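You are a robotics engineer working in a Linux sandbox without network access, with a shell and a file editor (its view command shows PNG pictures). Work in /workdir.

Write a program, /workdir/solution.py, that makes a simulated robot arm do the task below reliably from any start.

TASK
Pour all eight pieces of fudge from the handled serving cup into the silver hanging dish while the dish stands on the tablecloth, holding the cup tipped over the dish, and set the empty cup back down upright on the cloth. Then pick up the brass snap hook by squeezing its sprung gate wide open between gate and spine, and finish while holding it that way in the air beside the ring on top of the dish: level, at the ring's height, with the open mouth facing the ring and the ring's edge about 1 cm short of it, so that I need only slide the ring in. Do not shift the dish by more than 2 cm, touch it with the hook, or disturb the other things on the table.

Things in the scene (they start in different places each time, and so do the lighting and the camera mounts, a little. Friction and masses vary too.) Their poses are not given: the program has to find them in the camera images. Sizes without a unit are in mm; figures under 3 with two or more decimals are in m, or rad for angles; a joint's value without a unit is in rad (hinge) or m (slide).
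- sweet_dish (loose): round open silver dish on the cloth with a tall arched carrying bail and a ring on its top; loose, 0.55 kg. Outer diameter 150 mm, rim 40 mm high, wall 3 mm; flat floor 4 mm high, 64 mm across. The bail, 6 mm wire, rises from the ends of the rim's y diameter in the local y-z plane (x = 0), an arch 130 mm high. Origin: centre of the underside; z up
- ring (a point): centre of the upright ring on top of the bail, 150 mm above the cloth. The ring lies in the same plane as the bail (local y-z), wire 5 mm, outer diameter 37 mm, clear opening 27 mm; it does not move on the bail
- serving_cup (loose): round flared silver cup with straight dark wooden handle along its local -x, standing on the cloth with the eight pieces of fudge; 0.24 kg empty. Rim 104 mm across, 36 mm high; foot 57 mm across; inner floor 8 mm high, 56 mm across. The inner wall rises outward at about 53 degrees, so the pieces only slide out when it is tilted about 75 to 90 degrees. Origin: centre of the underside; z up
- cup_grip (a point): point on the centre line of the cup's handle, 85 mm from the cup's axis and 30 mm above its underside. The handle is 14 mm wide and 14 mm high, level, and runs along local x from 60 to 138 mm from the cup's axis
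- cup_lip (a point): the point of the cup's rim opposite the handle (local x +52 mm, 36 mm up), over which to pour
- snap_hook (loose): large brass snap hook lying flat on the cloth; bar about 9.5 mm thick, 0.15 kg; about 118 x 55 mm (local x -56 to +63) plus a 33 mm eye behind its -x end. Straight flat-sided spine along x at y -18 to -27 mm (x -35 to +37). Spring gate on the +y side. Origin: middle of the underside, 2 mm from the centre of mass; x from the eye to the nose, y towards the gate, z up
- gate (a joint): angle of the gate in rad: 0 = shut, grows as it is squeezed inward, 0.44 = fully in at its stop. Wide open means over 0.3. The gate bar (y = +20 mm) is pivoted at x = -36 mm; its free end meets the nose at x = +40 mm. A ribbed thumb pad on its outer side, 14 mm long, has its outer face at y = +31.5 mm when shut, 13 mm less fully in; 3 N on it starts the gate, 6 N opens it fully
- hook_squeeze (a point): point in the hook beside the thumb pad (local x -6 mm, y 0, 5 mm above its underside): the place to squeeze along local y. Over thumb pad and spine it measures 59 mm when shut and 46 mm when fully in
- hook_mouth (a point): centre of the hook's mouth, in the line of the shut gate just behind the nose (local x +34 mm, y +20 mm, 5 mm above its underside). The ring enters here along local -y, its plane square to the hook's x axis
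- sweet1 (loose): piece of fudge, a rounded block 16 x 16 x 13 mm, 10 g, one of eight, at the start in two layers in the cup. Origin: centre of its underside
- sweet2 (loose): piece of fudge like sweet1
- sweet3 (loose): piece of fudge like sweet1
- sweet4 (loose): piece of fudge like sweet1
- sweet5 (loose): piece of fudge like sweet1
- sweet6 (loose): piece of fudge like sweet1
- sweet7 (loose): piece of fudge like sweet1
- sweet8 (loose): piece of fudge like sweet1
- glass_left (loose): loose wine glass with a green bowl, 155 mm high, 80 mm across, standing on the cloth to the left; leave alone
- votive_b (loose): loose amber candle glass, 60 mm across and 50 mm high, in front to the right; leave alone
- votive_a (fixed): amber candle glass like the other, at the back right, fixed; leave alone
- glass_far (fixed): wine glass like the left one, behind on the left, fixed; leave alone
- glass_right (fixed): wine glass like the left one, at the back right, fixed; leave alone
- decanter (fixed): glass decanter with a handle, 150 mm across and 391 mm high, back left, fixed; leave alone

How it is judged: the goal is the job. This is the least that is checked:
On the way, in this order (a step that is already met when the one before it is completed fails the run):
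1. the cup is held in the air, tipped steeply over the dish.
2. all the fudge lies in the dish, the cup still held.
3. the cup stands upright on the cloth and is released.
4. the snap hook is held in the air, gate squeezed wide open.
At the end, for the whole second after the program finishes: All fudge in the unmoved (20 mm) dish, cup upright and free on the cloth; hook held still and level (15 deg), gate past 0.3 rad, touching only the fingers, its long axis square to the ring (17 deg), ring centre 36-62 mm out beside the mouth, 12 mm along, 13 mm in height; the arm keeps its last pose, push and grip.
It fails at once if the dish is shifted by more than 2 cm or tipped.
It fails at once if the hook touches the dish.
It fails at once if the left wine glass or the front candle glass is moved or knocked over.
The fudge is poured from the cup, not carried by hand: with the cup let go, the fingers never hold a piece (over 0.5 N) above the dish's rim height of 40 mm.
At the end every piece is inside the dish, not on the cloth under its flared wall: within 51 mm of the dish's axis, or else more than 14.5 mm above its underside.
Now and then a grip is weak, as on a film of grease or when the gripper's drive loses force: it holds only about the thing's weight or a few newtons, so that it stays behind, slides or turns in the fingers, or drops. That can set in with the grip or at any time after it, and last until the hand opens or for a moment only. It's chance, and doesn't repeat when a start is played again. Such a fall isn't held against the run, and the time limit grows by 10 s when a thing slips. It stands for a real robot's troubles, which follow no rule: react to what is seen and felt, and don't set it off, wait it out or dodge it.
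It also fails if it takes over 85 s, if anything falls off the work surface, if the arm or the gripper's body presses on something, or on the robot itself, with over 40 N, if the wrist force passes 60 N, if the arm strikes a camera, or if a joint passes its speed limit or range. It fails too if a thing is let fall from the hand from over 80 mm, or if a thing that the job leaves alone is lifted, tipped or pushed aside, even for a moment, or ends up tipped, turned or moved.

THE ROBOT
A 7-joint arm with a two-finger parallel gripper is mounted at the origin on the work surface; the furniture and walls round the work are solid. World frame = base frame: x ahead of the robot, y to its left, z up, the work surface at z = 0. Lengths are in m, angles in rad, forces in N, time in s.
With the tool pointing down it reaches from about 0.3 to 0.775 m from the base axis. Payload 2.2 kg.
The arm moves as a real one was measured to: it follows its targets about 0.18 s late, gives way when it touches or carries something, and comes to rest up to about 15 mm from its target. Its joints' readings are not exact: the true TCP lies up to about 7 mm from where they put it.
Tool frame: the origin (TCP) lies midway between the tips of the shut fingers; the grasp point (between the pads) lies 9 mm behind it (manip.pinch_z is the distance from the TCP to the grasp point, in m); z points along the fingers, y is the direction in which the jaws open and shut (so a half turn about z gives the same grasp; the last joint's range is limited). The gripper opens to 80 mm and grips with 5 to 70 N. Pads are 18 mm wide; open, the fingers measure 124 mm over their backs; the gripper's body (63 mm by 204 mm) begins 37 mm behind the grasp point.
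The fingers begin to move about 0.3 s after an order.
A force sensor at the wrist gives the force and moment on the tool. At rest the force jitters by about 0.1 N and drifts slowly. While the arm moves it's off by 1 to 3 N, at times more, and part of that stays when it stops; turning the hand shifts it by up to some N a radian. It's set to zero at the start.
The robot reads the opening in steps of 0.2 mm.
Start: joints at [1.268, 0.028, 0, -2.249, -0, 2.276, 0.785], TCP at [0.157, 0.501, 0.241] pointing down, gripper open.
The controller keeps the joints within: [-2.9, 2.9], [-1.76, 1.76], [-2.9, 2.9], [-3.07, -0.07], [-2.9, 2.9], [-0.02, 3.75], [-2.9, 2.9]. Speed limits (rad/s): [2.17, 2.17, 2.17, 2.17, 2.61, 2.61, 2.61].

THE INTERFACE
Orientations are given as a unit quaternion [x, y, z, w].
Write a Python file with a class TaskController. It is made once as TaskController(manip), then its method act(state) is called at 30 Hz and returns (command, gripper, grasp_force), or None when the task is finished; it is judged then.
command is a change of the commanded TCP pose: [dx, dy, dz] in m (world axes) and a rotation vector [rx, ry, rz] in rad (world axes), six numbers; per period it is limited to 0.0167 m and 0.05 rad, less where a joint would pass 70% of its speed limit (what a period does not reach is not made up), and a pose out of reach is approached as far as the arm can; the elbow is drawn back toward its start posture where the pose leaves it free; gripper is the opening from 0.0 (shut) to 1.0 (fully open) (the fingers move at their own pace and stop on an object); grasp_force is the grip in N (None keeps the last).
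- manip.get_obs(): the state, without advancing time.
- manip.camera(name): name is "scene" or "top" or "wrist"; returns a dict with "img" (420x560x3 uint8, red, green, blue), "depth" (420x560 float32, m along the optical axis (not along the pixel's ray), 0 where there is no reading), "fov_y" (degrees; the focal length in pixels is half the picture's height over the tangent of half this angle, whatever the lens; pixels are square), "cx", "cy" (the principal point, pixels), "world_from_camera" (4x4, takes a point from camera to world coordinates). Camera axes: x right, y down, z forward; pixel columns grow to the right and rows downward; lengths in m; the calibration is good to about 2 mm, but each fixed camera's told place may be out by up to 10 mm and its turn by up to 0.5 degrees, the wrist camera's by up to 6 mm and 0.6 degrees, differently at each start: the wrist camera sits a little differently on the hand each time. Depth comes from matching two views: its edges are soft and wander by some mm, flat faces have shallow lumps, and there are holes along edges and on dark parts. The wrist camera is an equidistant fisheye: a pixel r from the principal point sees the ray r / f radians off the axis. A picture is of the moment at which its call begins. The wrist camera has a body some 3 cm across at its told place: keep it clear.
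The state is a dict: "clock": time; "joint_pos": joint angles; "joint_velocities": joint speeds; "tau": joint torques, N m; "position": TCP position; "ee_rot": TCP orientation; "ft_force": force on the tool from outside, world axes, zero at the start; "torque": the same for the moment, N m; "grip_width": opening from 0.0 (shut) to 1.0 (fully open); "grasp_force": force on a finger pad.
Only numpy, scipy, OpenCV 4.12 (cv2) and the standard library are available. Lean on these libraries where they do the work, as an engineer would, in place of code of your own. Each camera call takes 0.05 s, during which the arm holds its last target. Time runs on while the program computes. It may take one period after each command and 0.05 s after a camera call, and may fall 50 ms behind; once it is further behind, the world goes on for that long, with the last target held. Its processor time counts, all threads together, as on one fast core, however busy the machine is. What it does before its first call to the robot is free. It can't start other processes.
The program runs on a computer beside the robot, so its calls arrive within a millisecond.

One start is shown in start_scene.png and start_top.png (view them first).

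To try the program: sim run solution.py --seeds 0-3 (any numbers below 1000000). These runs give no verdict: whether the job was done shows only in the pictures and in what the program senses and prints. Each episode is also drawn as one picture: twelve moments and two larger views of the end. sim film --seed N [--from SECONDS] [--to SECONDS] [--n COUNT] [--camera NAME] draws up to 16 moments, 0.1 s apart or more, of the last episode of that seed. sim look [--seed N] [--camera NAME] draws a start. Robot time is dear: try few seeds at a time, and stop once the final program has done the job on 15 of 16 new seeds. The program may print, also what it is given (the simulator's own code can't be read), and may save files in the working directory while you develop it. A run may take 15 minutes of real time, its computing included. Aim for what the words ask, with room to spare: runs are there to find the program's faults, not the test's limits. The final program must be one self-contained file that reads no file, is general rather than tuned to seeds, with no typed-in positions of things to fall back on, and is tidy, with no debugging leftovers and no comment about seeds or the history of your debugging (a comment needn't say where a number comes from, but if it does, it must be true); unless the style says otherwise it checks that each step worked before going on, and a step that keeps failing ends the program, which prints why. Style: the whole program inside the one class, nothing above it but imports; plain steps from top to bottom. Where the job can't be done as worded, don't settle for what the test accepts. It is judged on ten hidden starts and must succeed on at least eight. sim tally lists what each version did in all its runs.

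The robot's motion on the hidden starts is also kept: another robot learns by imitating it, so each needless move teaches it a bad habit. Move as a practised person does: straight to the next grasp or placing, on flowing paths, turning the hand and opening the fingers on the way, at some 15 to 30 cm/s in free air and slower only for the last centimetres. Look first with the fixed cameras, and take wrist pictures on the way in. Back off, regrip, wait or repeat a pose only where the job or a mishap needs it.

View /workdir/start_scene.png

View /workdir/start_top.png

```bash
cd /workdir; ls -la; sim --help; sim run --help; sim look --help; sim film --help; nproc; python3 -c "import numpy,scipy,cv2;print(numpy.__version__,scipy.__version__,cv2.__version__)"; pip list 2>/dev/null
```

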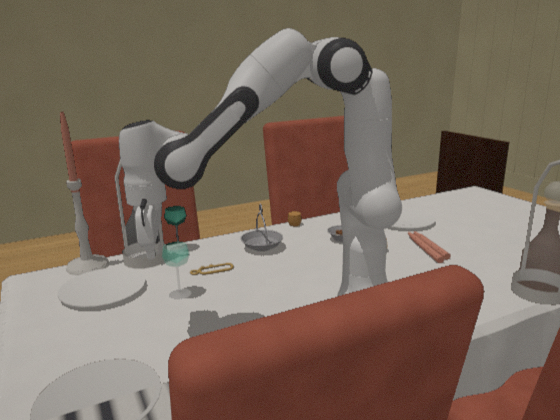

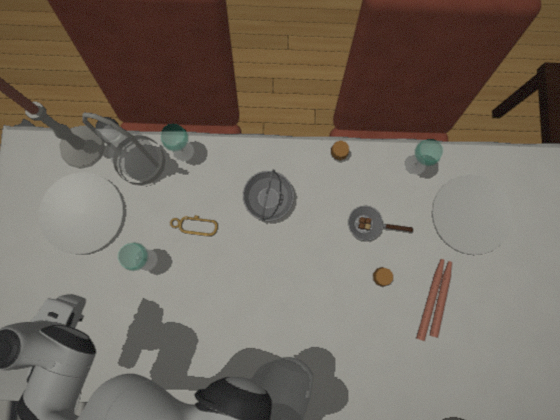

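```text
total 720
drwxr-xr-x  3 agent agent   4096 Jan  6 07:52 .
drwxr-xr-x 23 root  root    4096 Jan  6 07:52 ..
drwxr-xr-x  2 agent agent   4096 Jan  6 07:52 pics
-rw-r--r--  1 agent agent 358324 Jan  1  1970 start_scene.png
-rw-r--r--  1 agent agent 361612 Jan  1  1970 start_top.png
usage: sim [-h] {run,look,film,tally} ...

positional arguments:
  {run,look,film,tally}

options:
  -h, --help            show this help message and exit
usage: sim run [-h] [--seeds SEEDS] [--film] program

positional arguments:
  program

options:
  -h, --help     show this help message and exit
  --seeds SEEDS
  --film
usage: sim look [-h] [--seed SEED] [--camera CAMERA]

options:
  -h, --help       show this help message and exit
  --seed SEED
  --camera CAMERA
usage: sim film [-h] [--seed SEED] [--from START] [--to STOP] [--n N]
                [--camera CAMERA]

options:
  -h, --help       show this help message and exit
  --seed SEED
  --from START
  --to STOP
  --n N
  --camera CAMERA
4
2.3.5 1.16.1 4.12.0
```

```bash
cd /workdir; for s in 1 2 3 4 5 6; do sim look --seed $s --camera top; done; sim look --seed 1 --camera wrist; ls pics
cat > cap.py <<'E'
import numpy as np, pickle, time
class TaskController:
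    def __init__(s, m):
        s.m=m
        print([a for a in dir(m) if not a.startswith('_')], m.pinch_z)
    def act(s, st):
        d={n:s.m.camera(n) for n in ('top','scene','wrist')}
        d['st']=st
        print(st)
        for n in ('top','scene','wrist'): print({k:v for k,v in d[n].items() if k not in('img','depth')})
        pickle.dump(d,open('data/cap_%d.pkl'%(time.time()*10),'wb'))
        return None
E
mkdir -p data; sim run cap.py --seeds 0; ls data
```

```text
picture: /workdir/pics/look_1.png
picture: /workdir/pics/look_2.png
picture: /workdir/pics/look_3.png
picture: /workdir/pics/look_4.png
picture: /workdir/pics/look_5.png
picture: /workdir/pics/look_6.png
picture: /workdir/pics/look_7.png
look_1.png
look_2.png
look_3.png
look_4.png
look_5.png
look_6.png
look_7.png
seed 0: ran (1.45 s)
  peaks (forces smoothed over 0.04 s; joint_speed as a share of its limit): {'wrist_N': 0.05, 'joint_speed': 0.0}
  printed:
    ['MotionError', 'camera', 'get_obs', 'pinch_z'] 0.0088
    {'clock': 0.0, 'joint_pos': array([ 1.26789500e+00,  2.66568561e-02,  9.19777052e-05, -2.24793831e+00,
           -3.28310677e-07,  2.27616434e+00,  7.85409130e-01]), 'joint_velocities': array([-0.00179554, -0.00035554, -0.00146851, -0.00014262,  0.00095899,
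            0.0024923 ,  0.00029156]), 'tau': array([-1.91116582e-02, -2.89063734e+01,  3.87275168e-02,  2.06926614e+01,
            4.75036916e-01,  2.21249707e+00,  2.20266869e-01]), 'position': array([0.15667026, 0.50147841, 0.24203076]), 'ee_rot': array([ 8.05671619e-01,  5.92361905e-01,  6.31461519e-04, -4.65653592e-04]), 'ft_force': array([0., 0., 0.]), 'torque': array([-0.00156379, -0.00101152, -0.00235219]), 'grasp_force': 0.0, 'grip_width': 1.0002484472049689}
    {'fov_y': 48.50986969503646, 'cx': 286.0304286569372, 'cy': 214.22736949626048, 'world_from_camera': array([[-2.45114773e-04, -9.84820801e-01,  1.73573989e-01,
             2.87560797e-01],
           [-9.99998061e-01, -9.77494059e-05, -1.96676904e-03,
             2.15780333e-02],
           [ 1.95388181e-03, -1.73574134e-01, -9.84818868e-01,
             1.40744011e+00],
           [ 0.00000000e+00,  0.00000000e+00,  0.00000000e+00,
             1.00000000e+00]])}
    {'fov_y': 47.72963567461551, 'cx': 280.41513552580346, 'cy': 217.03151579298475, 'world_from_camera': array([[-0.45980219, -0.29247358,  0.83847549, -0.92227974],
           [-0.88755162,  0.18206504, -0.42320732,  0.68848989],
           [-0.02888011, -0.93878194, -0.34329931,  0.67515304],
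           [ 0.        ,  0.        ,  0.        ,  1.        ]])}
    {'fov_y': 65.70646984690485, 'cx': 277.878329014185, 'cy': 205.58007629623964, 'world_from_camera': array([[ 0.95471658, -0.2837228 , -0.0895412 ,  0.18999614],
           [-0.29751302, -0.90892232, -0.29214075,  0.56051034],
           [ 0.001501  ,  0.30555129, -0.95217444,  0.33376277],
           [ 0.        ,  0.        ,  0.        ,  1.        ]])}
1 run
cap_17992220187.pkl
```

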